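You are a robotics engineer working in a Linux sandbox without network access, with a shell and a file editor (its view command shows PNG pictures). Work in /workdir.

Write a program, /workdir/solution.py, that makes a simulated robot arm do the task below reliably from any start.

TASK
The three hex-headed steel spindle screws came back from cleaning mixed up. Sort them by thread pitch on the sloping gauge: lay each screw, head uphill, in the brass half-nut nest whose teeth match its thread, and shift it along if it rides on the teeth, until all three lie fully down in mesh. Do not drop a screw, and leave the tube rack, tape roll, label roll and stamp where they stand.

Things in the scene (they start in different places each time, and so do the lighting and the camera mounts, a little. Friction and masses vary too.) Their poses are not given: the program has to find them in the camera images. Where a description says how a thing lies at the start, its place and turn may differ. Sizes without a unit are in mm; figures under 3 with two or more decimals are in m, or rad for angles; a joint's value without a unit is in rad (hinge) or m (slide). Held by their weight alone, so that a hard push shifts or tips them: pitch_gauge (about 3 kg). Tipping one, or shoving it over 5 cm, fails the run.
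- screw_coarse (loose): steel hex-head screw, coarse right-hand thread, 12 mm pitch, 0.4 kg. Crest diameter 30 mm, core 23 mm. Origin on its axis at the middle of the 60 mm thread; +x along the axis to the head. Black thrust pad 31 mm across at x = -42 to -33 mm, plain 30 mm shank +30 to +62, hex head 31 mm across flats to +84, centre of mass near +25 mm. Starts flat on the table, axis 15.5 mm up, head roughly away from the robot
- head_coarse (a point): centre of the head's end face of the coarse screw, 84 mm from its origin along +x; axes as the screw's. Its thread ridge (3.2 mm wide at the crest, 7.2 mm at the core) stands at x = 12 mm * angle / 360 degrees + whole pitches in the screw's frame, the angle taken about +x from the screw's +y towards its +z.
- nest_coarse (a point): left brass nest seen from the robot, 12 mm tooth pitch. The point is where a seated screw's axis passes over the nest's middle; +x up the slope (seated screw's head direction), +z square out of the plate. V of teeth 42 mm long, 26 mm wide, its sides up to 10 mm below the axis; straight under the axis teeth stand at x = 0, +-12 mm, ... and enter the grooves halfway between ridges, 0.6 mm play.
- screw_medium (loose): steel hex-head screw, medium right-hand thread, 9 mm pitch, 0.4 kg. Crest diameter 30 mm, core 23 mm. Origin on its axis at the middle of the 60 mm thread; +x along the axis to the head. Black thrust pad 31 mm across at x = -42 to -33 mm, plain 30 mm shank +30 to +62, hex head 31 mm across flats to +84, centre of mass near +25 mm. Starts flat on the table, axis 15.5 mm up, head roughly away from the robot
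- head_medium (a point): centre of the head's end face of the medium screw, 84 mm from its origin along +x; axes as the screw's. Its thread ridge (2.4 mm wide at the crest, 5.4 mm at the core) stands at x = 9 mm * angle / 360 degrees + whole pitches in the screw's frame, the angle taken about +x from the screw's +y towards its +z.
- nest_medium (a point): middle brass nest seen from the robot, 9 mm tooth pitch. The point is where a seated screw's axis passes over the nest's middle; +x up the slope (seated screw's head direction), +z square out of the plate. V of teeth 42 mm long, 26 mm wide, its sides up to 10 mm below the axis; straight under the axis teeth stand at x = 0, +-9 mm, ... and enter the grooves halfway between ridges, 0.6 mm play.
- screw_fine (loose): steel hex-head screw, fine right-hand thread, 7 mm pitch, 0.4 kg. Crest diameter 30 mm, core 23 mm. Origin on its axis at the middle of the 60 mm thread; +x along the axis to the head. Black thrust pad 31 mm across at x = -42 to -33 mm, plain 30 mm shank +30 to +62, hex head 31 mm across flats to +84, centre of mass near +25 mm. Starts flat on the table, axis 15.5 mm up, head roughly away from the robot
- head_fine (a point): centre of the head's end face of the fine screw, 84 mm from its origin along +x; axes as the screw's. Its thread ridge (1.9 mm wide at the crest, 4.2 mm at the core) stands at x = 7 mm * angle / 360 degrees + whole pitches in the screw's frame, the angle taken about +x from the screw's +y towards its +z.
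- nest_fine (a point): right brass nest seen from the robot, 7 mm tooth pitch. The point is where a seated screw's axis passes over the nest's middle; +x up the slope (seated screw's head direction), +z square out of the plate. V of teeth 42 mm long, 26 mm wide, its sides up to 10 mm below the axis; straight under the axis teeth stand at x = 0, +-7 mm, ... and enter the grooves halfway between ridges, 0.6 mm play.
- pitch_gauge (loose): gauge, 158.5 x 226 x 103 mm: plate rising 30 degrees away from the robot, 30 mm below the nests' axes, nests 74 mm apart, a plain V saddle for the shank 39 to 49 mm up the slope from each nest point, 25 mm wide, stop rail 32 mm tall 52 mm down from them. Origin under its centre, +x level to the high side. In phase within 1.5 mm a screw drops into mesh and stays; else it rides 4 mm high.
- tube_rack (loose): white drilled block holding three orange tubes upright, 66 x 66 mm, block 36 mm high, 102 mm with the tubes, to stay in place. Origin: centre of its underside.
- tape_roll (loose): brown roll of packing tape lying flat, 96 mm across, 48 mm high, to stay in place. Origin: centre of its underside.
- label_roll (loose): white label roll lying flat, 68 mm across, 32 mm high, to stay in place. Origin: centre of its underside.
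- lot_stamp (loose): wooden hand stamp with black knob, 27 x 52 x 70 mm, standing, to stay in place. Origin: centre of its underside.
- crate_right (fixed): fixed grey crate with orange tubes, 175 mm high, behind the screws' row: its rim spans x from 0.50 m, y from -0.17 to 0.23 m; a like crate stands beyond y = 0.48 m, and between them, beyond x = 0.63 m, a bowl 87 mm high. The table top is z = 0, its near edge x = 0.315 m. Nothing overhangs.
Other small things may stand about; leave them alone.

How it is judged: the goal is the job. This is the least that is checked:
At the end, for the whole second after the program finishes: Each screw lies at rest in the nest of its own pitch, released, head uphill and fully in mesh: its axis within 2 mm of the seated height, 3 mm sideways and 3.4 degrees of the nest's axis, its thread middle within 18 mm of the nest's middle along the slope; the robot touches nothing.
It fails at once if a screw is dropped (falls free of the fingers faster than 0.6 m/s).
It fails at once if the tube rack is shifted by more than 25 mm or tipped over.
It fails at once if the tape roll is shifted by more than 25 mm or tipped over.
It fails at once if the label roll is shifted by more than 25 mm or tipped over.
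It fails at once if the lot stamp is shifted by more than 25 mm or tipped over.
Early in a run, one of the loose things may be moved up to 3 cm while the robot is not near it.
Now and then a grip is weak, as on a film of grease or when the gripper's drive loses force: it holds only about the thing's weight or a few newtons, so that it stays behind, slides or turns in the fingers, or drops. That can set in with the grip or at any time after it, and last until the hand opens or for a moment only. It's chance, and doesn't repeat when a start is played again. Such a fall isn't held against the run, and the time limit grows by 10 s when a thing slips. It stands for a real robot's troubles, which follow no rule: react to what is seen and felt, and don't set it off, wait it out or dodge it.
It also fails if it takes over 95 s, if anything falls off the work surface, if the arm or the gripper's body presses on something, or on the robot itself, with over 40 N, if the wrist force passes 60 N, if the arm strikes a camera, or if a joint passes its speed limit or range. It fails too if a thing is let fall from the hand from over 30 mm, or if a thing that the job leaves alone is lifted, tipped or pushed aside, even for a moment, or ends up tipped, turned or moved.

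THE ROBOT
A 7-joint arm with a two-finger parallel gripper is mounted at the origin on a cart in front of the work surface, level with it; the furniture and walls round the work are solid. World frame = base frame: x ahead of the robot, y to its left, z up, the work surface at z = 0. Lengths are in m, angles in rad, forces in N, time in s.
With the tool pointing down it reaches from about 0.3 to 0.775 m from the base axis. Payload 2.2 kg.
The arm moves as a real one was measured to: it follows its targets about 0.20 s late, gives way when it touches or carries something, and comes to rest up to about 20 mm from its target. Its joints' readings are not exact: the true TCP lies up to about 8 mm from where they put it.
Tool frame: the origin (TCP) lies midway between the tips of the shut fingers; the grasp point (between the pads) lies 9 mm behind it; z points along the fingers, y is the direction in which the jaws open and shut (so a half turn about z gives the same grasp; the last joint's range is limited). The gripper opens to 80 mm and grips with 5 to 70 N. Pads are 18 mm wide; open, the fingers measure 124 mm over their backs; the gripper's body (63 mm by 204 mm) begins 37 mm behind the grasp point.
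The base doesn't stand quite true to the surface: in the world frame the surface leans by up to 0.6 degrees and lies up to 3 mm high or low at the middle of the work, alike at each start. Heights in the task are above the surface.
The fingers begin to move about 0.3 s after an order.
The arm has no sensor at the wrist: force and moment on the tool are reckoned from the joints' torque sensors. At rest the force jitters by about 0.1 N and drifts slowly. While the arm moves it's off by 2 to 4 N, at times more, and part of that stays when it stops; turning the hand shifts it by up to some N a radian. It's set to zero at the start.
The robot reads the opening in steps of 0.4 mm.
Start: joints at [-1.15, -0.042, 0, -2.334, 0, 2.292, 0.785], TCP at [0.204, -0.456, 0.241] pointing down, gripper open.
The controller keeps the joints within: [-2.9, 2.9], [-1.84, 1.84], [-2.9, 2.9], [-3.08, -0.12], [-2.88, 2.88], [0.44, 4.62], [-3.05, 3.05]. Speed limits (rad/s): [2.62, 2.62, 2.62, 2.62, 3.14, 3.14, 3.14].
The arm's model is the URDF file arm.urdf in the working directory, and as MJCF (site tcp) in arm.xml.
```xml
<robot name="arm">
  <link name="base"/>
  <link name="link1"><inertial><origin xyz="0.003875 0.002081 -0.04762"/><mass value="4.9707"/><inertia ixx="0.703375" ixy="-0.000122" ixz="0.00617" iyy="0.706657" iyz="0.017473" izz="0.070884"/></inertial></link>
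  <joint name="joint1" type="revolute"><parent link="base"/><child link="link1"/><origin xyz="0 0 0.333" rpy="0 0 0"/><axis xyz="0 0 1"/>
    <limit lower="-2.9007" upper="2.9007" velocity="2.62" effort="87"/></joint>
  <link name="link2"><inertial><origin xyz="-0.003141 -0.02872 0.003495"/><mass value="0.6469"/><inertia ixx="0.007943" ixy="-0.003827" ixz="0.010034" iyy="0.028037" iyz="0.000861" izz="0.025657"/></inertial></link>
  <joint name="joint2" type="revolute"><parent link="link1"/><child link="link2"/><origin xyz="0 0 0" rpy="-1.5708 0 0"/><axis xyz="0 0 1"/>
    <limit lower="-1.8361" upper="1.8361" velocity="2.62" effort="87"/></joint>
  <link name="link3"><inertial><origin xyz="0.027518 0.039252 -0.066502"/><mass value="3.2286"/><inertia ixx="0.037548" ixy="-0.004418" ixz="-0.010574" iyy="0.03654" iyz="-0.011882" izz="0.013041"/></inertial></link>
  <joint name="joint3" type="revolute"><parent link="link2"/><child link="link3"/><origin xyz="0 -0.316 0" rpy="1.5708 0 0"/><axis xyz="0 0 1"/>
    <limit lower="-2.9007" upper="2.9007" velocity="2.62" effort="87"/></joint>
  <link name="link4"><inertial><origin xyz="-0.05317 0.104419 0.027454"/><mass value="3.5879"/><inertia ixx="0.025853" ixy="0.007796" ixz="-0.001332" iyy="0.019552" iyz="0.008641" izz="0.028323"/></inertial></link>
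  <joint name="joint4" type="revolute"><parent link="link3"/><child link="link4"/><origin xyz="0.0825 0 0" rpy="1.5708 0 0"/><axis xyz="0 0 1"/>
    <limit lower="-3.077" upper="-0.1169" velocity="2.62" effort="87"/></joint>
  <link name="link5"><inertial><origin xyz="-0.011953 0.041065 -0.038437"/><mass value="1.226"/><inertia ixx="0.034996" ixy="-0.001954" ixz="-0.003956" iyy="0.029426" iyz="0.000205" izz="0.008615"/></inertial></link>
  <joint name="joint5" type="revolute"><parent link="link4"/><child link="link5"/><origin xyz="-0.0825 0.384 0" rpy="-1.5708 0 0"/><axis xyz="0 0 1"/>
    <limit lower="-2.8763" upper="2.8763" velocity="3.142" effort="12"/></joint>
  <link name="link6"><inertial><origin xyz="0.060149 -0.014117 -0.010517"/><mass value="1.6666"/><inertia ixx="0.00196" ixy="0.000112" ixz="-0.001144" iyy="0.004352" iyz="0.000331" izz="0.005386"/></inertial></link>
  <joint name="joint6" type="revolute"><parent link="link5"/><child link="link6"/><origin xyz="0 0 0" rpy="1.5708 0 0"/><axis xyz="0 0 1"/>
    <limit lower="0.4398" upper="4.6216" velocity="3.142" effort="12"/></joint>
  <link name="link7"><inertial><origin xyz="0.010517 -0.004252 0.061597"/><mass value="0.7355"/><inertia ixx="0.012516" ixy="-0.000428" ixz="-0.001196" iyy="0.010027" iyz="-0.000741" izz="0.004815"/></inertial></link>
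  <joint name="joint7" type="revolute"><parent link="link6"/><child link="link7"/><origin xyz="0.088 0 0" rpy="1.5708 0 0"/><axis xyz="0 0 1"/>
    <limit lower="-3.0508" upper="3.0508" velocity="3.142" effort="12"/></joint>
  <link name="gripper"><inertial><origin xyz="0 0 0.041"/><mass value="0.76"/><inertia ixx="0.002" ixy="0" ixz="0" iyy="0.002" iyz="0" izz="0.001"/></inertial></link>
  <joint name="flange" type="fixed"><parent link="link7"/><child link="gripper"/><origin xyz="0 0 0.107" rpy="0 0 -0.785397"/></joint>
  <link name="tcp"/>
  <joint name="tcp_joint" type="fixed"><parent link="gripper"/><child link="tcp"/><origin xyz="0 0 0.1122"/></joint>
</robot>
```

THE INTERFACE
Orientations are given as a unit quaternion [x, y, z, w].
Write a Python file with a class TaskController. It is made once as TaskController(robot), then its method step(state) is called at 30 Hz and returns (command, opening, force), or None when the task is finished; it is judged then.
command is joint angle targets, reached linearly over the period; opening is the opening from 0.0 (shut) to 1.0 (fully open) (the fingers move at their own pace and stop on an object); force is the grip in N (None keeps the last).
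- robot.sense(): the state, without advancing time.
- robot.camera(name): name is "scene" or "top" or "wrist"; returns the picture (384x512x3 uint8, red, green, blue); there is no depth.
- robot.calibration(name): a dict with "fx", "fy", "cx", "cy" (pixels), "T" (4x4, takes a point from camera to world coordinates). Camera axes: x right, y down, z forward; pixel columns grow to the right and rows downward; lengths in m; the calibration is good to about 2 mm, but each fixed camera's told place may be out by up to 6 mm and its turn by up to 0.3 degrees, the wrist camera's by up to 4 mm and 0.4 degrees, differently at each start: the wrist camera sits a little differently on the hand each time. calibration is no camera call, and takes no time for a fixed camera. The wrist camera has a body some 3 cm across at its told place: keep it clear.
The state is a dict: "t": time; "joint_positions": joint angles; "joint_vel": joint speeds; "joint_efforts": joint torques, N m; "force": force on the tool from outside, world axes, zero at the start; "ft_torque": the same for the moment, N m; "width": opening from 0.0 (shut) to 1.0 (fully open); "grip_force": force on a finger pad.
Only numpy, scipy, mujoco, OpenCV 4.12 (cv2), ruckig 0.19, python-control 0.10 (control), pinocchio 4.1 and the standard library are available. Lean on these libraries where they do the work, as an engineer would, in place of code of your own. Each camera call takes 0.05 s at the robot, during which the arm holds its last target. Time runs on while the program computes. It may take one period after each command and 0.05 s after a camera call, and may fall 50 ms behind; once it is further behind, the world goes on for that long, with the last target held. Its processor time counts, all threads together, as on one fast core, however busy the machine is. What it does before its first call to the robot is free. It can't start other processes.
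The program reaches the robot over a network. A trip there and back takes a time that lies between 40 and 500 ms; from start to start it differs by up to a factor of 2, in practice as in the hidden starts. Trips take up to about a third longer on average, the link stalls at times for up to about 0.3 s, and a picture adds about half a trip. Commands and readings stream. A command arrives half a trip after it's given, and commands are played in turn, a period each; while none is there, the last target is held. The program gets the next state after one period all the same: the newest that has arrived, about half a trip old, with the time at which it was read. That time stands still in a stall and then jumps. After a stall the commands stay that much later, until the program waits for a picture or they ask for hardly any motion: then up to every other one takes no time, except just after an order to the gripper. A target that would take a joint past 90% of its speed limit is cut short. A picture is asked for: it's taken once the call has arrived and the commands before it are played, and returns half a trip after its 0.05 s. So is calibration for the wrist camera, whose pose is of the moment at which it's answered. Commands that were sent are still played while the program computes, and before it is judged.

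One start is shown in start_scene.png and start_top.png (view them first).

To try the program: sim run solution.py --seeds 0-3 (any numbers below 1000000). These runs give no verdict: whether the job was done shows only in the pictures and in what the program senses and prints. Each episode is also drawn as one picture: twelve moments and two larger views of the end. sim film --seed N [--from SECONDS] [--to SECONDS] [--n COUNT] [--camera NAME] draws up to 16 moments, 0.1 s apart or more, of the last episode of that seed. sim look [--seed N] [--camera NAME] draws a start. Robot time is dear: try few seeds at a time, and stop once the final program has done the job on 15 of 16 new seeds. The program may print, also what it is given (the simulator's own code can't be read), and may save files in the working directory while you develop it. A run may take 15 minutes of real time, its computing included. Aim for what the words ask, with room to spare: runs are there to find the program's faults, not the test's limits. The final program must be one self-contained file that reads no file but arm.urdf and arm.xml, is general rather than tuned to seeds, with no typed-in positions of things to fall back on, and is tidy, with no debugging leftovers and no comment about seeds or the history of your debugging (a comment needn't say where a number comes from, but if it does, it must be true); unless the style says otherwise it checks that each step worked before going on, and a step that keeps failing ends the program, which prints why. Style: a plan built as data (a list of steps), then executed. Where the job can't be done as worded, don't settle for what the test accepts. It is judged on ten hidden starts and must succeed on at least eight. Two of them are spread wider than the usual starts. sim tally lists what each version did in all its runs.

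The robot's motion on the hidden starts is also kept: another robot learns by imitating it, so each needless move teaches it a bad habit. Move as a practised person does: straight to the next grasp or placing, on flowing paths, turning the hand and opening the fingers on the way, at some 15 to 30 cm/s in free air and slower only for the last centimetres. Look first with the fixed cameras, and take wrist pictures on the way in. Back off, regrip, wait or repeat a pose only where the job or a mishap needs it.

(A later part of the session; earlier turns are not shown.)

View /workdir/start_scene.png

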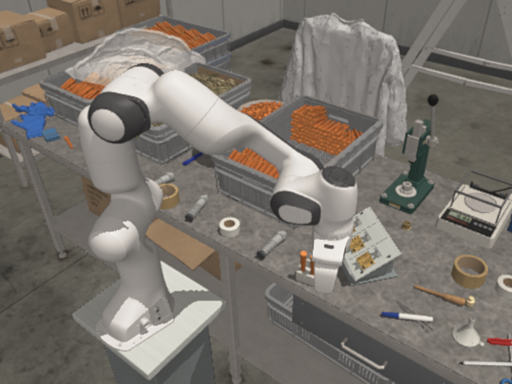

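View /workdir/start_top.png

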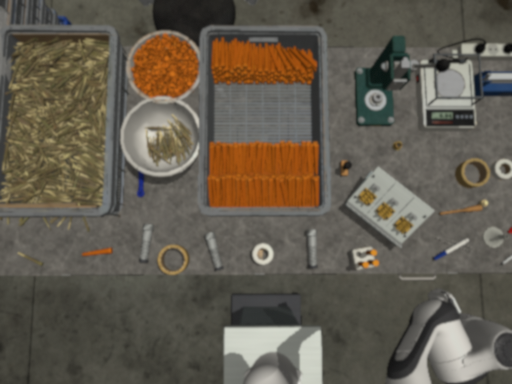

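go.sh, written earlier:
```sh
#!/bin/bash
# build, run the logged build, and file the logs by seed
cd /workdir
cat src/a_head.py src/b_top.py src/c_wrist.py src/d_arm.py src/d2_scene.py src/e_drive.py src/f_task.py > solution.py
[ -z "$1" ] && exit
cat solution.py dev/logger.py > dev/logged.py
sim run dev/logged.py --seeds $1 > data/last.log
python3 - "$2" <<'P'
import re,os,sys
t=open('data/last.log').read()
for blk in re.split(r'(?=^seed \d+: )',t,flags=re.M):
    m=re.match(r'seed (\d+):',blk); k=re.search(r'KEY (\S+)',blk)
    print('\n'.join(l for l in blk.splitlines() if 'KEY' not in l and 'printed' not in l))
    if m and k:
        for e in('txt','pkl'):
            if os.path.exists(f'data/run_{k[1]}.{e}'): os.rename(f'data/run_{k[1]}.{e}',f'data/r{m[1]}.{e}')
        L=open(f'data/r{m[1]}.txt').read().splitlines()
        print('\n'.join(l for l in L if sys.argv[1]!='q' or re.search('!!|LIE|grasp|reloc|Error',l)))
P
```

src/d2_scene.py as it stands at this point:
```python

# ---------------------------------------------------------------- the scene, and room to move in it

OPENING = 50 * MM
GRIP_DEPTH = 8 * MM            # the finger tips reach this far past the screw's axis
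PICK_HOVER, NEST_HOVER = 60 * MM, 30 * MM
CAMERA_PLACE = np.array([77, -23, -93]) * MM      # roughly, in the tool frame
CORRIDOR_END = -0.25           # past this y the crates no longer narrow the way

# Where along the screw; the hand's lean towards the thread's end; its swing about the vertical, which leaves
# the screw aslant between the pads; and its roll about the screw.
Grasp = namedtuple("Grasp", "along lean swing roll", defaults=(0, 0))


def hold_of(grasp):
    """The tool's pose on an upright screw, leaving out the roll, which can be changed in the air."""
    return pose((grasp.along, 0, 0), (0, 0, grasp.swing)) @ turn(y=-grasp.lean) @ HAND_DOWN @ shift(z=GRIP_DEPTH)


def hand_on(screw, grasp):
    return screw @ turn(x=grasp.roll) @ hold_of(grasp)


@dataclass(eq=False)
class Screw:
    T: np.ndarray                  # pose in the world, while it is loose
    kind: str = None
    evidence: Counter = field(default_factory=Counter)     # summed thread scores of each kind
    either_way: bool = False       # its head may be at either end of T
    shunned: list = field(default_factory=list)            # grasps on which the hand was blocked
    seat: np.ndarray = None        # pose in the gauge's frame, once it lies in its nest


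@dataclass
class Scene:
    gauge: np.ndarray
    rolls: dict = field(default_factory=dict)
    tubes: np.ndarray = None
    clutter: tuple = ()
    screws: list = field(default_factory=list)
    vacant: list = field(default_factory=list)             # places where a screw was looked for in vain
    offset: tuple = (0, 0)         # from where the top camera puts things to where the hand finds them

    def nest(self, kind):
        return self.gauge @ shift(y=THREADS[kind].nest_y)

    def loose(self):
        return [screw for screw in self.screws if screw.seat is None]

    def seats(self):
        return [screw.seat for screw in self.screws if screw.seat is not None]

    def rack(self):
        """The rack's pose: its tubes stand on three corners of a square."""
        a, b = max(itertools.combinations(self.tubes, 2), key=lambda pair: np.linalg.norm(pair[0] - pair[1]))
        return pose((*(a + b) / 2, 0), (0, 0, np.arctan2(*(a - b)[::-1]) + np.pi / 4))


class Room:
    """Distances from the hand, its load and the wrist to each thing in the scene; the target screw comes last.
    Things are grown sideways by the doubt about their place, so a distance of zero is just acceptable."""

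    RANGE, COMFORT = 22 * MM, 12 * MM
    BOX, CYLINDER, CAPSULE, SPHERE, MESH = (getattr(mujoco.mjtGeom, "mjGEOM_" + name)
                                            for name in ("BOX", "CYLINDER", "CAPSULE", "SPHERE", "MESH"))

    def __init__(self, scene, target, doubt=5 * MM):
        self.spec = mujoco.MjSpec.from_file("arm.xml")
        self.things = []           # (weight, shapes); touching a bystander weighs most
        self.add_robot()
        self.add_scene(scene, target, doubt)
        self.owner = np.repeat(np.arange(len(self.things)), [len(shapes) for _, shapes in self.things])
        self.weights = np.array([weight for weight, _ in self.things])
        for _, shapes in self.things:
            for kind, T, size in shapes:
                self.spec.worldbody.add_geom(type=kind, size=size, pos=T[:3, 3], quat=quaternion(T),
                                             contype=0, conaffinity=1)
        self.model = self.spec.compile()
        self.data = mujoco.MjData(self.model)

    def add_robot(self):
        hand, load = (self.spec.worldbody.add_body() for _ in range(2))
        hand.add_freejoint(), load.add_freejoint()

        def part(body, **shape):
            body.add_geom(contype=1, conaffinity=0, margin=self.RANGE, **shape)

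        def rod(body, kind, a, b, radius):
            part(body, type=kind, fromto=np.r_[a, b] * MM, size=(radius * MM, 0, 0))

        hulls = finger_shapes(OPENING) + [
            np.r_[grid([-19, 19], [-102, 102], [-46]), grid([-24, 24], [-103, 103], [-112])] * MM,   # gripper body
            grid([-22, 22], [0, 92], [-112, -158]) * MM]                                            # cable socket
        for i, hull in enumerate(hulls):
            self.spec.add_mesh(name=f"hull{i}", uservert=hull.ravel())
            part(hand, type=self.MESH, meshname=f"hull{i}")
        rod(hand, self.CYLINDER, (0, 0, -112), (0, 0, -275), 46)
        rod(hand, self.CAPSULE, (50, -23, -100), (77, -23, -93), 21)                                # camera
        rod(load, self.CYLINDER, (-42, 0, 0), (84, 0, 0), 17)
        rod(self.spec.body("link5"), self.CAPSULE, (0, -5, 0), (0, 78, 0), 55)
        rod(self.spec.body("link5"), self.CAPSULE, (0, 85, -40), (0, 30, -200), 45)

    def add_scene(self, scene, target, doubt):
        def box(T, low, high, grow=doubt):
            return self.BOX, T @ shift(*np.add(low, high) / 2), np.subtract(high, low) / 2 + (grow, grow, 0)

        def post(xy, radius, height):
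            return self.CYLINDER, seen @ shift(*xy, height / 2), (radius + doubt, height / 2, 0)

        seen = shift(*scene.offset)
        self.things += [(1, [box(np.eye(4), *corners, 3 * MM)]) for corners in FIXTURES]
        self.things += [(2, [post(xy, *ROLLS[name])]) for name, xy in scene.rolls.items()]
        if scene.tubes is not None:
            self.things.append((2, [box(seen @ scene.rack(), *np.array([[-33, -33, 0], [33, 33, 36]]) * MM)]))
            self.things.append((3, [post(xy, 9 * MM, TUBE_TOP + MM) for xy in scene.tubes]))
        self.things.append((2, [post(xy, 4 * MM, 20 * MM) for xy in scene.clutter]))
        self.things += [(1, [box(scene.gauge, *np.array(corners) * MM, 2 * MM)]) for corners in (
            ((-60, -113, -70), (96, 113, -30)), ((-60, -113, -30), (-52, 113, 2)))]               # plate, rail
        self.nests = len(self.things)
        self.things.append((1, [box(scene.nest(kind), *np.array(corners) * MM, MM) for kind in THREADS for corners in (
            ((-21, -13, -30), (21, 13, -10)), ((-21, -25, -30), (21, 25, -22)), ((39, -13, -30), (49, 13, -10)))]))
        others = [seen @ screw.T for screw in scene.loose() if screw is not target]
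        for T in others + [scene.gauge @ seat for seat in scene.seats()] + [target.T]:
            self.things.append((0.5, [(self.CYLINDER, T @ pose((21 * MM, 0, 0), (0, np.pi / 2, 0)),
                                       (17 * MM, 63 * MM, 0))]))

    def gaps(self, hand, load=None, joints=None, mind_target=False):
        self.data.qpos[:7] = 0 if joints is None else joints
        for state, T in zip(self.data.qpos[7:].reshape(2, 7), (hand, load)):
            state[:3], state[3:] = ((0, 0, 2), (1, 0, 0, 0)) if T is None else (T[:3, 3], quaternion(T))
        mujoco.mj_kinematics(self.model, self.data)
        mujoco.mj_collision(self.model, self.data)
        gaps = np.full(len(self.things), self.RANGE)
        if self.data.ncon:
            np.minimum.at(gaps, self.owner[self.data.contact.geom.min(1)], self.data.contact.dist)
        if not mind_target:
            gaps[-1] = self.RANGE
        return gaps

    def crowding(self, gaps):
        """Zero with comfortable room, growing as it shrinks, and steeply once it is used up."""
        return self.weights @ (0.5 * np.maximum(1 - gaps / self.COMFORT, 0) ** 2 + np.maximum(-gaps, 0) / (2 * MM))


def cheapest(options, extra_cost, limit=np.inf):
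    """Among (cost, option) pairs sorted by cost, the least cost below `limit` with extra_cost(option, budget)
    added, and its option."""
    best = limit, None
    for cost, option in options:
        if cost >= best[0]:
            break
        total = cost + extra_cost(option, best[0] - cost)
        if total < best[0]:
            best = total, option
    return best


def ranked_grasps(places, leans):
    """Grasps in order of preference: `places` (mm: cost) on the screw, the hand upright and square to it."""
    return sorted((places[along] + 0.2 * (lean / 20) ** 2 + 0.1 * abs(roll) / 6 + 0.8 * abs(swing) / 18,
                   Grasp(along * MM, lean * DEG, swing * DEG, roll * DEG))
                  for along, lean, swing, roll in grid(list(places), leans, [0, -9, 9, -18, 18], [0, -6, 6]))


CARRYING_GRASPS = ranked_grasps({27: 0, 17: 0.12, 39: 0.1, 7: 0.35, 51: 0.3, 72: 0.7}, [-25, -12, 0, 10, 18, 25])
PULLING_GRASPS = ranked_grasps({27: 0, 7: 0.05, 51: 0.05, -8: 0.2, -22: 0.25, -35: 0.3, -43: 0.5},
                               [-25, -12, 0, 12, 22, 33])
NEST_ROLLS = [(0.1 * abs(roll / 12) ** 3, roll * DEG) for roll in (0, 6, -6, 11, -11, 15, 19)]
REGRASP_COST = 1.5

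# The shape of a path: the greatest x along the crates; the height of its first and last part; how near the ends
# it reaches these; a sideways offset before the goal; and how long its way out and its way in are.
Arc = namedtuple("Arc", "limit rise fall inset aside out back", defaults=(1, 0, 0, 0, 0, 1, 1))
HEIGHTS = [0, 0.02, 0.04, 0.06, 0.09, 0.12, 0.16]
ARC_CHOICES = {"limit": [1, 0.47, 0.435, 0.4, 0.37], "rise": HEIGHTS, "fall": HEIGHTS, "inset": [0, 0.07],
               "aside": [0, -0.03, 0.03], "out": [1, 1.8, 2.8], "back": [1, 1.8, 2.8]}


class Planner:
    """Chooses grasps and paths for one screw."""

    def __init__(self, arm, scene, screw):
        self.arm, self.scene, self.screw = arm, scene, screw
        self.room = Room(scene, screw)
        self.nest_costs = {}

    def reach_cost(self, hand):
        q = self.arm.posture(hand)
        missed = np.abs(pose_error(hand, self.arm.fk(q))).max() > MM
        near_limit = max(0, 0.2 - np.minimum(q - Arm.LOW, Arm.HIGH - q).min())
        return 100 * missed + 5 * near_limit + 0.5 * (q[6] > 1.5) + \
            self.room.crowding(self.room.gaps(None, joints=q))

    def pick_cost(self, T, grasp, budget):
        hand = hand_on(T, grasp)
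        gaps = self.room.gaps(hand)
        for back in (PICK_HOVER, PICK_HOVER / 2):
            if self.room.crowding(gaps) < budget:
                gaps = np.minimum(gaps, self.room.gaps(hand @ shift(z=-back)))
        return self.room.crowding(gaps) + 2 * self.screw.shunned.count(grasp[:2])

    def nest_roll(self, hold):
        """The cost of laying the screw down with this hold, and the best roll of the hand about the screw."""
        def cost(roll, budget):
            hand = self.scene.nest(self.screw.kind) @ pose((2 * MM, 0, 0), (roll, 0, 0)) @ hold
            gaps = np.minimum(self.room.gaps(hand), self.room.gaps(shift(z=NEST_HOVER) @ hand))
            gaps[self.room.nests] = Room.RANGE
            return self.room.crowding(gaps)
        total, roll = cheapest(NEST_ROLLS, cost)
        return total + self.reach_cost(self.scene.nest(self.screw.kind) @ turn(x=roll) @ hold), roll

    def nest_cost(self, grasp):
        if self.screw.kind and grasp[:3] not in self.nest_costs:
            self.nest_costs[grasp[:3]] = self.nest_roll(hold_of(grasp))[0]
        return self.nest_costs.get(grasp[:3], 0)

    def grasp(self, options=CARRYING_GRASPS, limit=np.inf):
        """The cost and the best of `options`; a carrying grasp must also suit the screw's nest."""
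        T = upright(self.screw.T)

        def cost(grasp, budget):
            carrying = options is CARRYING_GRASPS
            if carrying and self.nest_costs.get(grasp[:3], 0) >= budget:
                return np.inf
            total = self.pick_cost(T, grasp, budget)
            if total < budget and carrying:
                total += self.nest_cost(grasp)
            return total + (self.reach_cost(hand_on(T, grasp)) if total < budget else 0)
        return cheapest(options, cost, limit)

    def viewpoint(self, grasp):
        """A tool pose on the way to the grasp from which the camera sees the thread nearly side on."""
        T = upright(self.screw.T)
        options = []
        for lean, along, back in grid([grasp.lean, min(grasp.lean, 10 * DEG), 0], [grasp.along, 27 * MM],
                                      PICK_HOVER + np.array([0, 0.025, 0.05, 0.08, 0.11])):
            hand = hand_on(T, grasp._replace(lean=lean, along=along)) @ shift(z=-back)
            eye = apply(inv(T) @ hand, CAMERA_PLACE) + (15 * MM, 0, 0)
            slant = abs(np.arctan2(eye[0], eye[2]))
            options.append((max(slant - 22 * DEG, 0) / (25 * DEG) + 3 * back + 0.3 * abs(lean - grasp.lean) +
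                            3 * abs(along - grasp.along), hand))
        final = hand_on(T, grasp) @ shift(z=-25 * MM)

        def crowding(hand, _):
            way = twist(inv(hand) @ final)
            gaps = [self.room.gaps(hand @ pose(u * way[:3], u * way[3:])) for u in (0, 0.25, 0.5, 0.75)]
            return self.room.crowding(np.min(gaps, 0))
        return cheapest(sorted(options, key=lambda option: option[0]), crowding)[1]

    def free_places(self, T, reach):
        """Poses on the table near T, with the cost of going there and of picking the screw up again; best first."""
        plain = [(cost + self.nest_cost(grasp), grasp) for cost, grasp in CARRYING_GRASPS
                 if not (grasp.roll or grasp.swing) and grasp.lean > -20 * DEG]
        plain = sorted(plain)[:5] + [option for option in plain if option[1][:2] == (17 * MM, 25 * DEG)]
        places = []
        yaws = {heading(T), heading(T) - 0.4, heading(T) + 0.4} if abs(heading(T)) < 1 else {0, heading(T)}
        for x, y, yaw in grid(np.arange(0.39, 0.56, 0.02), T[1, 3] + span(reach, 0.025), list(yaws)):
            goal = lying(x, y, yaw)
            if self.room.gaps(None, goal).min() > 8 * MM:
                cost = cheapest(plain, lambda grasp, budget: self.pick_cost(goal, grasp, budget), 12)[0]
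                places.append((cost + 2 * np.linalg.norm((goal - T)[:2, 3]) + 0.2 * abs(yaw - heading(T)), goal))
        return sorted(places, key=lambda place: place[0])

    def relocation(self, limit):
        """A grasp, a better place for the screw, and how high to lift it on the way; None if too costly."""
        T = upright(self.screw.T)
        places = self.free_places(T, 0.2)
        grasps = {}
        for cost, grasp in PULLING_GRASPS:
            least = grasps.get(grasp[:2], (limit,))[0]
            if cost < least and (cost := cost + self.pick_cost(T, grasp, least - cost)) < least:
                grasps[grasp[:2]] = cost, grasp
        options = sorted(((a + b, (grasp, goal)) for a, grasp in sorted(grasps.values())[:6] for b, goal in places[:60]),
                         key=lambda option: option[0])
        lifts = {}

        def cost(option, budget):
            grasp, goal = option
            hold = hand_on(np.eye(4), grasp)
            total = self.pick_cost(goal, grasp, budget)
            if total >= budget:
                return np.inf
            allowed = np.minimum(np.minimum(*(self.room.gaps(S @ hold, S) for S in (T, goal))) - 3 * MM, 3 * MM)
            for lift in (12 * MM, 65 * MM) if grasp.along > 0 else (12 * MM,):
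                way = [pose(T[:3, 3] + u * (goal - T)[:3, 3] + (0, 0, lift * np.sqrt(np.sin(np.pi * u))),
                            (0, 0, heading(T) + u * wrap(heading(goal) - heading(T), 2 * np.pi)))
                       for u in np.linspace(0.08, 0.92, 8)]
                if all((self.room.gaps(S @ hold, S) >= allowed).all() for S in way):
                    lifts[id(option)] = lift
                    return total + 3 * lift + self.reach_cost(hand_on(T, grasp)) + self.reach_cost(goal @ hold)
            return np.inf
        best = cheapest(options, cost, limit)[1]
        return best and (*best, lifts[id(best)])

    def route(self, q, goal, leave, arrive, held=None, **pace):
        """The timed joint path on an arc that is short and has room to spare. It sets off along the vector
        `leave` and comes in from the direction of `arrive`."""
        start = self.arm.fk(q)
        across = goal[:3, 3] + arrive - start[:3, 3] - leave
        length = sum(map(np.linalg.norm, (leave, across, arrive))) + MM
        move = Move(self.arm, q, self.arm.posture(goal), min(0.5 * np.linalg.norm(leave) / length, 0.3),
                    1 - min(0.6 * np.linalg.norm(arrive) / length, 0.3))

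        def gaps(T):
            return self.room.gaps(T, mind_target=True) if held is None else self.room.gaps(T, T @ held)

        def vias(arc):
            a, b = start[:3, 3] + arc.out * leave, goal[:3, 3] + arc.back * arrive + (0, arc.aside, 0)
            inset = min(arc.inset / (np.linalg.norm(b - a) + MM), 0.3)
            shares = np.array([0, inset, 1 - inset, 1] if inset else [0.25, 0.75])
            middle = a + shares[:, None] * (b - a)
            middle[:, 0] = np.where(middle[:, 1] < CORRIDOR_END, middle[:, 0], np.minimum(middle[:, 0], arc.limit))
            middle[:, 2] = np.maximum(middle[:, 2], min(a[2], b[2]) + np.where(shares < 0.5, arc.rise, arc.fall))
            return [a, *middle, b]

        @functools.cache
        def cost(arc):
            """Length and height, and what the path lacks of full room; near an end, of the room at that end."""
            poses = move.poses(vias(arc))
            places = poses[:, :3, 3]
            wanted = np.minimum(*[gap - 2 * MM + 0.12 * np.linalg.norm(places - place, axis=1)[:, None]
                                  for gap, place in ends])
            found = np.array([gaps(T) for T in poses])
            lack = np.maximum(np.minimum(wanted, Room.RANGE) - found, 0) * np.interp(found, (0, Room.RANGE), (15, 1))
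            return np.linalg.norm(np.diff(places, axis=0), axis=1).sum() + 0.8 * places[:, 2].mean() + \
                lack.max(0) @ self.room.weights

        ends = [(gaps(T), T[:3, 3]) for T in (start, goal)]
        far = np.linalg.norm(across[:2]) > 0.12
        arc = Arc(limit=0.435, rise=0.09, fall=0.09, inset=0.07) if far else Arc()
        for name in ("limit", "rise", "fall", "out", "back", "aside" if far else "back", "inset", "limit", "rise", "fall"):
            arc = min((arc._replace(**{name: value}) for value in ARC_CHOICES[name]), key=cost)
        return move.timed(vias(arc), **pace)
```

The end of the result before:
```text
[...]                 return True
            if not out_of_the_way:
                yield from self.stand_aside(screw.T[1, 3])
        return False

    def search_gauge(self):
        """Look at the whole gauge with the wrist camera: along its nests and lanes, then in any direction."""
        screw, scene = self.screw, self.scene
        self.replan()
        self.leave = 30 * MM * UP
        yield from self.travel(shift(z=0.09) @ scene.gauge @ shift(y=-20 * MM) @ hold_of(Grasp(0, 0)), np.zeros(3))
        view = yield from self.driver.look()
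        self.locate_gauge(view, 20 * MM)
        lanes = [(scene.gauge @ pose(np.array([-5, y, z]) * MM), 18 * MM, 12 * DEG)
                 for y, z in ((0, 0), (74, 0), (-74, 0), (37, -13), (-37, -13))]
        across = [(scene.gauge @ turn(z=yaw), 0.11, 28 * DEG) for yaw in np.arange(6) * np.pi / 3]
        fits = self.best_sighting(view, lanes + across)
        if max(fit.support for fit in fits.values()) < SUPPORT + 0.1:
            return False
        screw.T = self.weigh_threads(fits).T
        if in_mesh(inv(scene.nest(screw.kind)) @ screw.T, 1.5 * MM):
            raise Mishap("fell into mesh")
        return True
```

```bash
cd /workdir && cat dev/t_plan.py; nproc; (for a in 0 12 24 36; do OMP_NUM_THREADS=1 python3 dev/t_plan.py 1.5 $a $((a+12)) > data/tp_$a.txt 2>&1 & done; wait); cat data/tp_0.txt data/tp_12.txt data/tp_24.txt data/tp_36.txt
```

```text
import sys,time,traceback,copy
exec(open('dev/scenes.py').read()); from multiprocessing import Pool
WIDE=float(sys.argv[1]); pt=time.process_time
NAMES='rim wall Lrim Lwall bowl tape label rack tubes clutter plate rail nests scr scr target'.split()
def one(k):
    c=scene(k%48); sc=c.scene; arm=c.arm; rng=np.random.default_rng(k); kinds=list(rng.permutation(list(THREADS))); out=[]; d=c.driver; worst=(9,''); T=0; cpu=0
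    if WIDE:
        for tr in range(200):
            s2=copy.deepcopy(sc); g=s2.gauge; s2.gauge=standing(*g[:2,3]+rng.uniform(-1,1,2)*.012*WIDE,heading(g)+rng.uniform(-.08,.08)*WIDE)
            for s in s2.screws: s.T=lying(*s.T[:2,3]+rng.uniform(-1,1,2)*.018*WIDE,heading(s.T)+rng.uniform(-.2,.2)*WIDE)
            for n in s2.rolls: s2.rolls[n]=s2.rolls[n]+rng.uniform(-1,1,2)*.015*WIDE
            s2.tubes=s2.tubes+rng.uniform(-1,1,2)*.015*WIDE
            if all(Room(s2,s,0).gaps(None,s.T).min()>.004 and screw_ends(s.T)[:,0].min()>.32 for s in s2.screws): break
        c.scene=sc=s2
    def check(tag,tr,held,allow=()):
        nonlocal worst,T
        R=Room(sc,c.screw,0); ps=[arm.fk(q) for q in tr]; gp=np.array([R.gaps(P,None if held is None else P@held,j,held is None) for P,j in zip(ps,tr)]); gp[:,:5]+=.003
        for a in allow: gp[:,a]=1
        T+=len(tr)/30+.7; v=np.abs(np.diff(tr,axis=0)).max()*30; lim=np.minimum(tr-Arm.LOW,Arm.HIGH-tr).min(); miss=0
        i=gp.min(0).argmin()
        if gp.min()<.002 or v>1.9 or lim<.035: out.append('   !%s %s %.0f@%.2f v%.1f lim%.2f'%(tag,NAMES[i],gp.min()*1000,gp.min(1).argmin()/len(tr),v,lim))
        d.q=tr[-1]
    try:
      for n in range(3):
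        t0=pt(); s=c.screw=c.next_screw()
        for it in range(4):
            c.replan(); P=c.planner; g=P.grasp(limit=2.5)[1] or P.grasp(PULLING_GRASPS)[1]; V=P.viewpoint(g); dist=np.linalg.norm((V-d.tool())[:2,3])
            tr=P.route(d.q,V,c.leave,-V[:3,2]*.025*smoothstep(dist/.2)); cpu=max(cpu,pt()-t0); check('approach',tr,None,(12,) if n else ()); c.leave=np.zeros(3)
            t0=pt(); s.kind=kinds[n]; c.replan(); P=c.planner; cost,g=P.grasp(); r=cost>REGRASP_COST+.7 and P.relocation(cost-REGRASP_COST); cpu=max(cpu,pt()-t0)
            if r: g=r[0]
            H=hand_on(s.T,g); check('close',P.route(d.q,H,np.zeros(3),-H[:3,2]*.035,gentle_end=True),None)
            if np.abs(pose_error(H,arm.fk(d.q))).max()>.001: out.append('   !reach')
            if not r: break
            out.append('   reloc %s (%d,%d,%d) cost %.1f %s -> %s %d'%(s.kind,*s.T[:2,3]*1000,heading(s.T)/DEG,cost,G(g),r[1][:2,3]*1000,heading(r[1])/DEG))
            H2=hand_on(r[1],g); check('pull',Move(arm,d.q,arm.posture(H2)).timed([X[:3,3]+1.33*r[2]*UP for X in(H,H2)],True,True),inv(H2)@r[1]); s.T=r[1]; c.leave=-H2[:3,2]*.035; t0=pt()
        if cost>2.2: out.append('   costly %s (%d,%d,%d) %.1f %s nest %s %d'%(s.kind,*s.T[:2,3]*1000,heading(s.T)/DEG,cost,G(g),sc.nest('coarse')[:2,3]*1000,heading(sc.gauge)/DEG))
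        c.held=inv(H)@s.T; check('carry',P.route(d.q,c.lookout(),-H[:3,2]*.05,.02*UP,c.held,gentle_start=True),c.held)
        M=c.meshing_pose(); h=(d.tool()-M)[:3,3]@sc.gauge[:3,2]
        check('lower',Move(arm,d.q,arm.nearby(M,d.q)).timed([M[:3,3]+sc.gauge[:3,2]*h*u for u in(.75,.4)],gentle_end=True),c.held,(12,))
        s.T=M@c.held; c.accept(); c.leave=.045*unit(UP+sc.gauge[:3,2])
    except Exception: out.append(traceback.format_exc())
    return '%d T%.0f cpu %.2f\n'%(k,T,cpu)+''.join(o+'\n' for o in out) if out else ''
with Pool(4) as p: print(''.join(p.map(one,range(int(sys.argv[2]),int(sys.argv[3])))))
4
1 T40 cpu 0.52
   reloc fine (527,254,6) cost 9.2 (-35, 22, 0, 0) -> [390. 180.] 29
   !carry scr 15@0.90 v1.7 lim0.03
2 T38 cpu 0.63
   reloc medium (402,-180,-20) cost 6.7 (-35, 12, 0, 0) -> [ 390. -130.] -20
3 T40 cpu 0.54
   reloc coarse (382,-157,-38) cost 4.1 (-35, 0, 0, 0) -> [ 390. -108.] -15
5 T41 cpu 0.71
   reloc coarse (524,255,8) cost 26.1 (-43, 12, 0, -6) -> [490. 381.] -14
8 T39 cpu 0.68
   reloc coarse (402,-143,-30) cost 5.0 (7, 0, 0, 0) -> [ 390. -119.] -7
   !lower rim 1@0.44 v0.3 lim0.22

12 T35 cpu 0.70
   costly coarse (464,284,-6) 2.2 (51, 10, -18, -6) nest [ 559. -242.] -36
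   !lower scr -1@0.96 v0.3 lim0.84
15 T39 cpu 0.38
   reloc medium (390,-86,16) cost 2.3 (-35, 0, 0, 0) -> [ 390. -111.] -6
18 T34 cpu 0.51
   !approach scr 1@0.12 v1.4 lim0.32
20 T41 cpu 0.59
   reloc fine (526,243,15) cost 25.3 (-35, 22, -9, 0) -> [470. 419.] 15
21 T38 cpu 0.70
   reloc fine (530,269,-16) cost 25.1 (-35, 12, 0, 0) -> [510. 345.] 6

25 T34 cpu 0.15
   !carry tape 1@0.13 v0.8 lim0.36
26 T35 cpu 0.30
   !lower scr 1@0.96 v0.3 lim0.51
28 T40 cpu 0.41
   !close rim -2@0.14 v1.4 lim0.10
29 T39 cpu 0.69
   reloc medium (510,270,-11) cost 5.9 (-22, 12, 0, 0) -> [490. 345.] 11
31 T33 cpu 0.24
   !lower tubes -1@0.96 v0.3 lim0.60
32 T34 cpu 0.11
   !lower scr 2@0.96 v0.2 lim0.70
34 T46 cpu 0.63
   reloc coarse (496,254,21) cost 8.0 (-35, 12, -9, 0) -> [490. 330.] 21

37 T33 cpu 0.28
   !lower scr 2@0.96 v0.2 lim0.22
   !approach scr 2@0.00 v1.4 lim0.20
38 T32 cpu 0.21
   !carry rail -6@0.27 v1.0 lim0.37
39 T32 cpu 0.39
   !carry rail 0@0.28 v0.9 lim0.34
43 T40 cpu 0.55
   reloc coarse (432,-148,-42) cost 3.4 (-22, 12, 0, 0) -> [390. -99.] -19
45 T36 cpu 0.42
   !lower scr 2@0.96 v0.3 lim0.17
```

```bash
cd /workdir && grep -n "Arc\|ARC_" src/*.py; cat > /tmp/e.py <<'EOF'
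exec(open('dev/ed.py').read())
e=Ed('d2_scene.py')
e.rep('''# it reaches these; a sideways offset before the goal; and how long its way out and its way in are.
Arc = namedtuple("Arc", "limit rise fall inset aside out back", defaults=(1, 0, 0, 0, 0, 1, 1))''',
'''# it reaches these; a sideways offset before the goal; how long its way out and its way in are; and the share of
# the way for which the hand's turn is put off.
Arc = namedtuple("Arc", "limit rise fall inset aside out back wait", defaults=(1, 0, 0, 0, 0, 1, 1, 0))''')
e.rep('''"out": [1, 1.8, 2.8], "back": [1, 1.8, 2.8]}''','''"out": [1, 1.8, 2.8], "back": [1, 1.8, 2.8], "wait": [0, 0.12, 0.25]}''')
e.between('''        move = Move(self.arm, q, self.arm.posture(goal), min(''','''        def gaps(T):''',
'''        end = self.arm.posture(goal)

        @functools.cache
        def move(wait):
            return Move(self.arm, q, end, wait + min(0.5 * np.linalg.norm(leave) / length, 0.3),
                        1 - min(0.6 * np.linalg.norm(arrive) / length, 0.3))

''')
e.rep('poses = move.poses(vias(arc))','poses = move(arc.wait).poses(vias(arc))')
e.rep('''                lack.max(0) @ self.room.weights''','''                0.05 * arc.wait + lack.max(0) @ self.room.weights''')
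e.rep('''        for name in ("limit", "rise", "fall", "out", "back", "aside" if far else "back", "inset", "limit", "rise", "fall"):''',
'''        extras = ("aside", "wait") if far else ()
        for name in ("limit", "rise", "fall", "out", "back", *extras, "inset", "limit", "rise", "fall", "out"):''')
e.rep('return move.timed(vias(arc), **pace)','return move(arc.wait).timed(vias(arc), **pace)')
e.save()
EOF
python3 /tmp/e.py; cat dev/ed.py; dev/go.sh; sed -n '/def route/,$p' src/d2_scene.py;  OMP_NUM_THREADS=1 python3 dev/t_plan.py 1.5 0 96 | grep -B3 '!' | grep '!\|T[0-9]'
```

```text
src/d2_scene.py:173:Arc = namedtuple("Arc", "limit rise fall inset aside out back", defaults=(1, 0, 0, 0, 0, 1, 1))
src/d2_scene.py:175:ARC_CHOICES = {"limit": [1, 0.47, 0.435, 0.4, 0.37], "rise": HEIGHTS, "fall": HEIGHTS, "inset": [0, 0.07],
src/d2_scene.py:330:        arc = Arc(limit=0.435, rise=0.09, fall=0.09, inset=0.07) if far else Arc()
src/d2_scene.py:332:            arc = min((arc._replace(**{name: value}) for value in ARC_CHOICES[name]), key=cost)
class Ed:
    def __init__(s,p): s.p='src/'+p; s.s=open(s.p).read()
    def rep(s,a,b):
        assert a in s.s,a
        s.s=s.s.replace(a,b); return s
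    def between(s,a,b,new):
        i=s.s.index(a); j=s.s.index(b,i) if b else len(s.s); s.s=s.s[:i]+new+s.s[j:]; return s
    def save(s): open(s.p,'w').write(s.s)
    def route(self, q, goal, leave, arrive, held=None, **pace):
        """The timed joint path on an arc that is short and has room to spare. It sets off along the vector
        `leave` and comes in from the direction of `arrive`."""
        start = self.arm.fk(q)
        across = goal[:3, 3] + arrive - start[:3, 3] - leave
        length = sum(map(np.linalg.norm, (leave, across, arrive))) + MM
        end = self.arm.posture(goal)

        @functools.cache
        def move(wait):
            return Move(self.arm, q, end, wait + min(0.5 * np.linalg.norm(leave) / length, 0.3),
                        1 - min(0.6 * np.linalg.norm(arrive) / length, 0.3))

        def gaps(T):
            return self.room.gaps(T, mind_target=True) if held is None else self.room.gaps(T, T @ held)

        def vias(arc):
            a, b = start[:3, 3] + arc.out * leave, goal[:3, 3] + arc.back * arrive + (0, arc.aside, 0)
            inset = min(arc.inset / (np.linalg.norm(b - a) + MM), 0.3)
            shares = np.array([0, inset, 1 - inset, 1] if inset else [0.25, 0.75])
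            middle = a + shares[:, None] * (b - a)
            middle[:, 0] = np.where(middle[:, 1] < CORRIDOR_END, middle[:, 0], np.minimum(middle[:, 0], arc.limit))
            middle[:, 2] = np.maximum(middle[:, 2], min(a[2], b[2]) + np.where(shares < 0.5, arc.rise, arc.fall))
            return [a, *middle, b]

        @functools.cache
        def cost(arc):
            """Length and height, and what the path lacks of full room; near an end, of the room at that end."""
            poses = move(arc.wait).poses(vias(arc))
            places = poses[:, :3, 3]
            wanted = np.minimum(*[gap - 2 * MM + 0.12 * np.linalg.norm(places - place, axis=1)[:, None]
                                  for gap, place in ends])
            found = np.array([gaps(T) for T in poses])
            lack = np.maximum(np.minimum(wanted, Room.RANGE) - found, 0) * np.interp(found, (0, Room.RANGE), (15, 1))
            return np.linalg.norm(np.diff(places, axis=0), axis=1).sum() + 0.8 * places[:, 2].mean() + \
                0.05 * arc.wait + lack.max(0) @ self.room.weights

        ends = [(gaps(T), T[:3, 3]) for T in (start, goal)]
        far = np.linalg.norm(across[:2]) > 0.12
        arc = Arc(limit=0.435, rise=0.09, fall=0.09, inset=0.07) if far else Arc()
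        extras = ("aside", "wait") if far else ()
        for name in ("limit", "rise", "fall", "out", "back", *extras, "inset", "limit", "rise", "fall", "out"):
            arc = min((arc._replace(**{name: value}) for value in ARC_CHOICES[name]), key=cost)
        return move(arc.wait).timed(vias(arc), **pace)
1 T40 cpu 0.49
   !carry scr 15@0.90 v1.7 lim0.03
8 T39 cpu 0.61
   !lower rim 1@0.44 v0.3 lim0.22
12 T35 cpu 0.63
   !lower scr -1@0.96 v0.3 lim0.84
15 T39 cpu 0.35
18 T34 cpu 0.47
   !approach scr 1@0.12 v1.4 lim0.32
21 T38 cpu 0.64
25 T34 cpu 0.13
   !carry tape 1@0.13 v0.8 lim0.36
26 T35 cpu 0.27
   !lower scr 1@0.96 v0.3 lim0.51
28 T40 cpu 0.33
   !close rim -2@0.14 v1.4 lim0.10
29 T39 cpu 0.57
31 T33 cpu 0.22
   !lower tubes -1@0.96 v0.3 lim0.60
32 T34 cpu 0.10
   !lower scr 2@0.96 v0.2 lim0.70
34 T47 cpu 0.55
37 T33 cpu 0.23
   !lower scr 2@0.96 v0.2 lim0.22
   !approach scr 2@0.00 v1.4 lim0.20
38 T32 cpu 0.17
   !carry rail -5@0.28 v1.2 lim0.37
39 T32 cpu 0.31
   !carry rail 0@0.28 v0.9 lim0.34
43 T40 cpu 0.47
45 T36 cpu 0.36
   !lower scr 2@0.96 v0.3 lim0.17
51 T35 cpu 0.35
56 T35 cpu 0.50
   !carry rail -3@0.19 v1.4 lim0.28
60 T41 cpu 0.55
   !lower tubes 1@0.38 v0.3 lim0.69
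   !carry tubes -6@0.93 v0.9 lim0.28
   !lower tubes -10@0.38 v0.3 lim0.70
61 T34 cpu 0.18
   !lower rim -1@0.96 v0.3 lim0.71
64 T34 cpu 0.32
67 T33 cpu 0.31
   !lower rim 0@0.46 v0.3 lim0.81
68 T39 cpu 0.43
79 T35 cpu 0.48
   !close target -1@0.75 v1.4 lim0.28
   !carry rail -13@0.31 v1.0 lim0.73
81 T33 cpu 0.37
   !lower rim -1@0.40 v0.2 lim0.62
   !approach rim -0@0.13 v1.6 lim0.36
82 T34 cpu 0.49
   !lower scr -1@0.96 v0.3 lim0.72
86 T34 cpu 0.15
   !lower scr -1@0.96 v0.3 lim0.85
89 T33 cpu 0.38
   !approach scr 1@0.17 v1.3 lim0.08
90 T41 cpu 0.46
91 T36 cpu 0.26
   !carry tape 6@0.01 v1.8 lim0.02
```

```bash
cd /workdir && sed -e 's/^with Pool.*//' -e "s/^        d.q=tr\[-1\]/        d.q=tr[-1]\n        if gp.min()<-.002: print(tag,'gauge',sc.gauge[:3,3]*1000,heading(sc.gauge)\/DEG); [print(j,ps[j][:3,3]*1000,(ps[j]@held)[:3,0] if held is not None else '',gp[j,i]*1000) for j in range(0,len(tr),3)]/" dev/t_plan.py > dev/t_plan1.py; echo "np.set_printoptions(precision=2,suppress=True)
for k in sys.argv[2:]: print(one(int(k)))" >> dev/t_plan1.py; OMP_NUM_THREADS=1 python3 dev/t_plan1.py 1.5 79 38 60
```

```text
carry gauge [ 543.78 -381.23   83.  ] -26.084537958220817
0 [ 511.67 -214.99    8.4 ] [ 0.87 -0.49 -0.  ] 5.028228027221207
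3 [ 511.67 -215.      8.41] [ 0.87 -0.49  0.  ] 5.02901612432443
6 [ 511.76 -215.14    8.74] [ 0.87 -0.49  0.  ] 5.060530548074274
9 [ 512.23 -215.92   10.49] [ 0.87 -0.49  0.  ] 5.228075251062315
12 [ 513.46 -217.96   15.13] [ 0.87 -0.49  0.  ] 5.680838959840333
15 [ 516.16 -222.4    25.43] [ 0.87 -0.5   0.  ] -2.1681567955888355
18 [ 521.12 -230.6    45.21] [ 0.87 -0.5   0.01] -11.432027549990579
21 [ 526.95 -240.41   70.85] [ 0.87 -0.5   0.01] 1.5465128555565872
24 [ 531.83 -249.18   96.69] [ 0.87 -0.5   0.02] 22.0
27 [ 535.29 -258.43  117.54] [ 0.87 -0.5   0.04] 22.0
30 [ 541.01 -278.56  128.18] [ 0.86 -0.49  0.1 ] 22.0
33 [ 548.57 -305.31  133.63] [ 0.85 -0.48  0.19] 22.0
36 [ 556.11 -332.01  141.17] [ 0.84 -0.46  0.29] 22.0
39 [ 563.61 -358.58  149.08] [ 0.82 -0.43  0.39] 22.0
42 [ 570.67 -383.71  155.16] [ 0.79 -0.4   0.46] 22.0
45 [ 573.75 -394.7   148.09] [ 0.78 -0.39  0.49] 22.0
48 [ 573.85 -395.08  134.98] [ 0.78 -0.38  0.5 ] 22.0
51 [ 573.86 -395.1   126.36] [ 0.78 -0.38  0.5 ] 22.0
54 [ 573.85 -395.1   122.58] [ 0.78 -0.38  0.5 ] 21.531990509738705
57 [ 573.85 -395.1   122.32] [ 0.78 -0.38  0.5 ] 21.345249158001533
60 [ 573.85 -395.1   122.32] [ 0.78 -0.38  0.5 ] 21.343180820773057
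79 T35 cpu 0.48
   !close target -1@0.75 v1.4 lim0.28
   costly medium (479,-198,-29) 2.8 (39, -25, -18, 6) nest [ 576.32 -314.77] -26
   !carry rail -13@0.31 v1.0 lim0.73

carry gauge [ 504.93 -345.54   83.  ] -20.152360165156413
0 [ 445.66 -185.12    7.5 ] [ 0.92 -0.38  0.  ] 4.007672850181707
3 [ 445.66 -185.12    7.51] [ 0.92 -0.38  0.  ] 4.002804418216755
6 [ 445.66 -185.12    7.88] [ 0.92 -0.38  0.  ] 3.835164006668758
9 [ 445.66 -185.12    9.85] [ 0.92 -0.38  0.  ] 2.9371748235609183
12 [ 445.62 -185.13   15.15] [ 0.92 -0.38  0.  ] 0.581960248154191
15 [ 445.43 -185.16   26.89] [ 0.92 -0.38  0.  ] -4.124767575307331
18 [ 444.58 -185.4    49.16] [ 0.92 -0.38  0.  ] -5.159843824547528
21 [ 442.69 -186.36   77.37] [ 0.92 -0.38  0.01] 11.196467380576461
24 [ 439.99 -189.19  105.72] [ 0.92 -0.38  0.01] 22.0
27 [ 437.29 -196.2   129.54] [ 0.92 -0.38  0.02] 22.0
30 [ 437.08 -210.98  143.46] [ 0.92 -0.38  0.06] 22.0
33 [ 444.2  -234.14  147.13] [ 0.92 -0.38  0.12] 22.0
36 [ 459.38 -258.37  147.24] [ 0.91 -0.37  0.2 ] 22.0
39 [ 477.3  -281.1   147.28] [ 0.89 -0.36  0.3 ] 22.0
42 [ 494.83 -304.09  147.33] [ 0.86 -0.34  0.38] 22.0
45 [ 509.52 -328.29  146.55] [ 0.84 -0.32  0.45] 22.0
48 [ 518.65 -347.34  140.  ] [ 0.82 -0.3   0.49] 22.0
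51 [ 520.7  -351.96  127.41] [ 0.81 -0.3   0.5 ] 22.0
54 [ 520.82 -352.26  117.36] [ 0.81 -0.3   0.5 ] 22.0
57 [ 520.81 -352.26  112.73] [ 0.81 -0.3   0.5 ] 21.65375384775007
60 [ 520.81 -352.26  112.37] [ 0.81 -0.3   0.5 ] 21.39960802859046
63 [ 520.81 -352.26  112.37] [ 0.81 -0.3   0.5 ] 21.396152592895337
38 T32 cpu 0.20
   !carry rail -5@0.28 v1.2 lim0.37

carry gauge [ 487.37 -298.86   83.  ] -36.413416371554476
0 [536.27 356.56   7.5 ] [ 0.97  0.23 -0.  ] 22.0
3 [536.27 356.56   7.5 ] [ 0.97  0.23 -0.  ] 22.0
6 [536.26 356.56   7.66] [ 0.97  0.23 -0.  ] 22.0
9 [536.25 356.56   9.26] [0.97 0.23 0.  ] 22.0
12 [535.94 356.56  14.62] [0.97 0.23 0.  ] 22.0
15 [534.2  356.56  26.48] [0.97 0.23 0.  ] 22.0
18 [528.54 356.45  47.68] [0.97 0.23 0.  ] 22.0
21 [518.45 355.99  73.87] [0.98 0.21 0.01] 22.0
24 [506.01 355.04  99.95] [0.98 0.2  0.02] 22.0
27 [492.24 353.32 125.33] [0.98 0.18 0.03] 22.0
30 [477.67 350.48 150.05] [0.99 0.16 0.04] 22.0
33 [462.44 346.39 174.58] [0.99 0.14 0.05] 22.0
36 [448.64 334.58 196.43] [0.99 0.11 0.06] 22.0
39 [439.38 312.13 210.43] [0.99 0.08 0.08] 22.0
42 [436.16 284.06 214.18] [0.99 0.05 0.1 ] 22.0
45 [435.78 254.77 213.15] [0.99 0.02 0.11] 22.0
48 [435.67 225.91 211.56] [ 0.99 -0.01  0.13] 22.0
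51 [435.66 197.05 209.72] [ 0.99 -0.05  0.15] 22.0
54 [435.73 168.09 207.7 ] [ 0.98 -0.08  0.17] 22.0
57 [435.84 139.15 205.65] [ 0.97 -0.12  0.19] 22.0
60 [436.03 110.23 203.59] [ 0.96 -0.15  0.22] 22.0
63 [436.31  81.3  201.51] [ 0.95 -0.19  0.24] 22.0
66 [436.7   52.37 199.42] [ 0.94 -0.22  0.26] 22.0
69 [437.23  23.44 197.34] [ 0.93 -0.25  0.28] 22.0
72 [437.92  -5.48 195.26] [ 0.91 -0.29  0.3 ] 22.0
75 [438.81 -34.39 193.19] [ 0.89 -0.32  0.32] 22.0
78 [439.96 -63.28 191.14] [ 0.87 -0.35  0.35] 22.0
81 [441.42 -92.16 189.1 ] [ 0.85 -0.37  0.37] 22.0
84 [ 443.29 -121.    187.09] [ 0.83 -0.4   0.39] 22.0
87 [ 445.75 -149.79  185.12] [ 0.81 -0.42  0.41] 22.0
90 [ 449.08 -178.49  183.22] [ 0.79 -0.44  0.43] 22.0
93 [ 453.71 -206.98  181.4 ] [ 0.77 -0.46  0.44] 22.0
96 [ 460.17 -235.09  179.59] [ 0.75 -0.47  0.46] 22.0
99 [ 469.36 -262.36  177.48] [ 0.73 -0.49  0.47] 22.0
102 [ 483.   -287.31  173.96] [ 0.72 -0.5   0.49] 22.0
105 [ 498.98 -305.55  163.32] [ 0.71 -0.5   0.5 ] 18.868671043759043
108 [ 506.97 -312.98  144.17] [ 0.7  -0.51  0.5 ] 4.86081449283117
111 [ 508.27 -314.26  126.62] [ 0.7  -0.51  0.5 ] -2.683824987770863
114 [ 508.32 -314.3   118.45] [ 0.7  -0.51  0.5 ] -5.884829284594134
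117 [ 508.32 -314.31  117.44] [ 0.7  -0.51  0.5 ] -5.879729771589168
120 [ 508.32 -314.31  117.41] [ 0.7  -0.51  0.5 ] -5.871139269450667
lower gauge [ 487.37 -298.86   83.  ] -36.413416371554476
0 [ 508.32 -314.31  117.41] [ 0.7  -0.51  0.5 ] -5.871058650348124
3 [ 508.06 -314.12  116.95] [ 0.7  -0.51  0.5 ] -6.155046926619088
6 [ 505.84 -312.48  112.26] [ 0.7  -0.51  0.5 ] -8.469858463513932
9 [ 503.98 -311.11  102.24] [ 0.7  -0.51  0.5 ] -10.23294115651116
12 [ 505.6  -312.3    93.82] [ 0.7  -0.51  0.5 ] -8.701833818831009
15 [ 507.36 -313.6    89.5 ] [ 0.7  -0.51  0.5 ] -6.894573720540819
18 [ 508.14 -314.18   87.8 ] [ 0.7  -0.51  0.5 ] -6.064508833377717
21 [ 508.32 -314.31   87.42] [ 0.7  -0.51  0.5 ] -5.877457412519247
60 T41 cpu 0.59
   !lower tubes 1@0.38 v0.3 lim0.69
   reloc medium (512,275,13) cost 20.3 (-22, 12, -9, -6) -> [510.   350.34] 13
   !carry tubes -6@0.93 v0.9 lim0.28
   !lower tubes -10@0.38 v0.3 lim0.70
```

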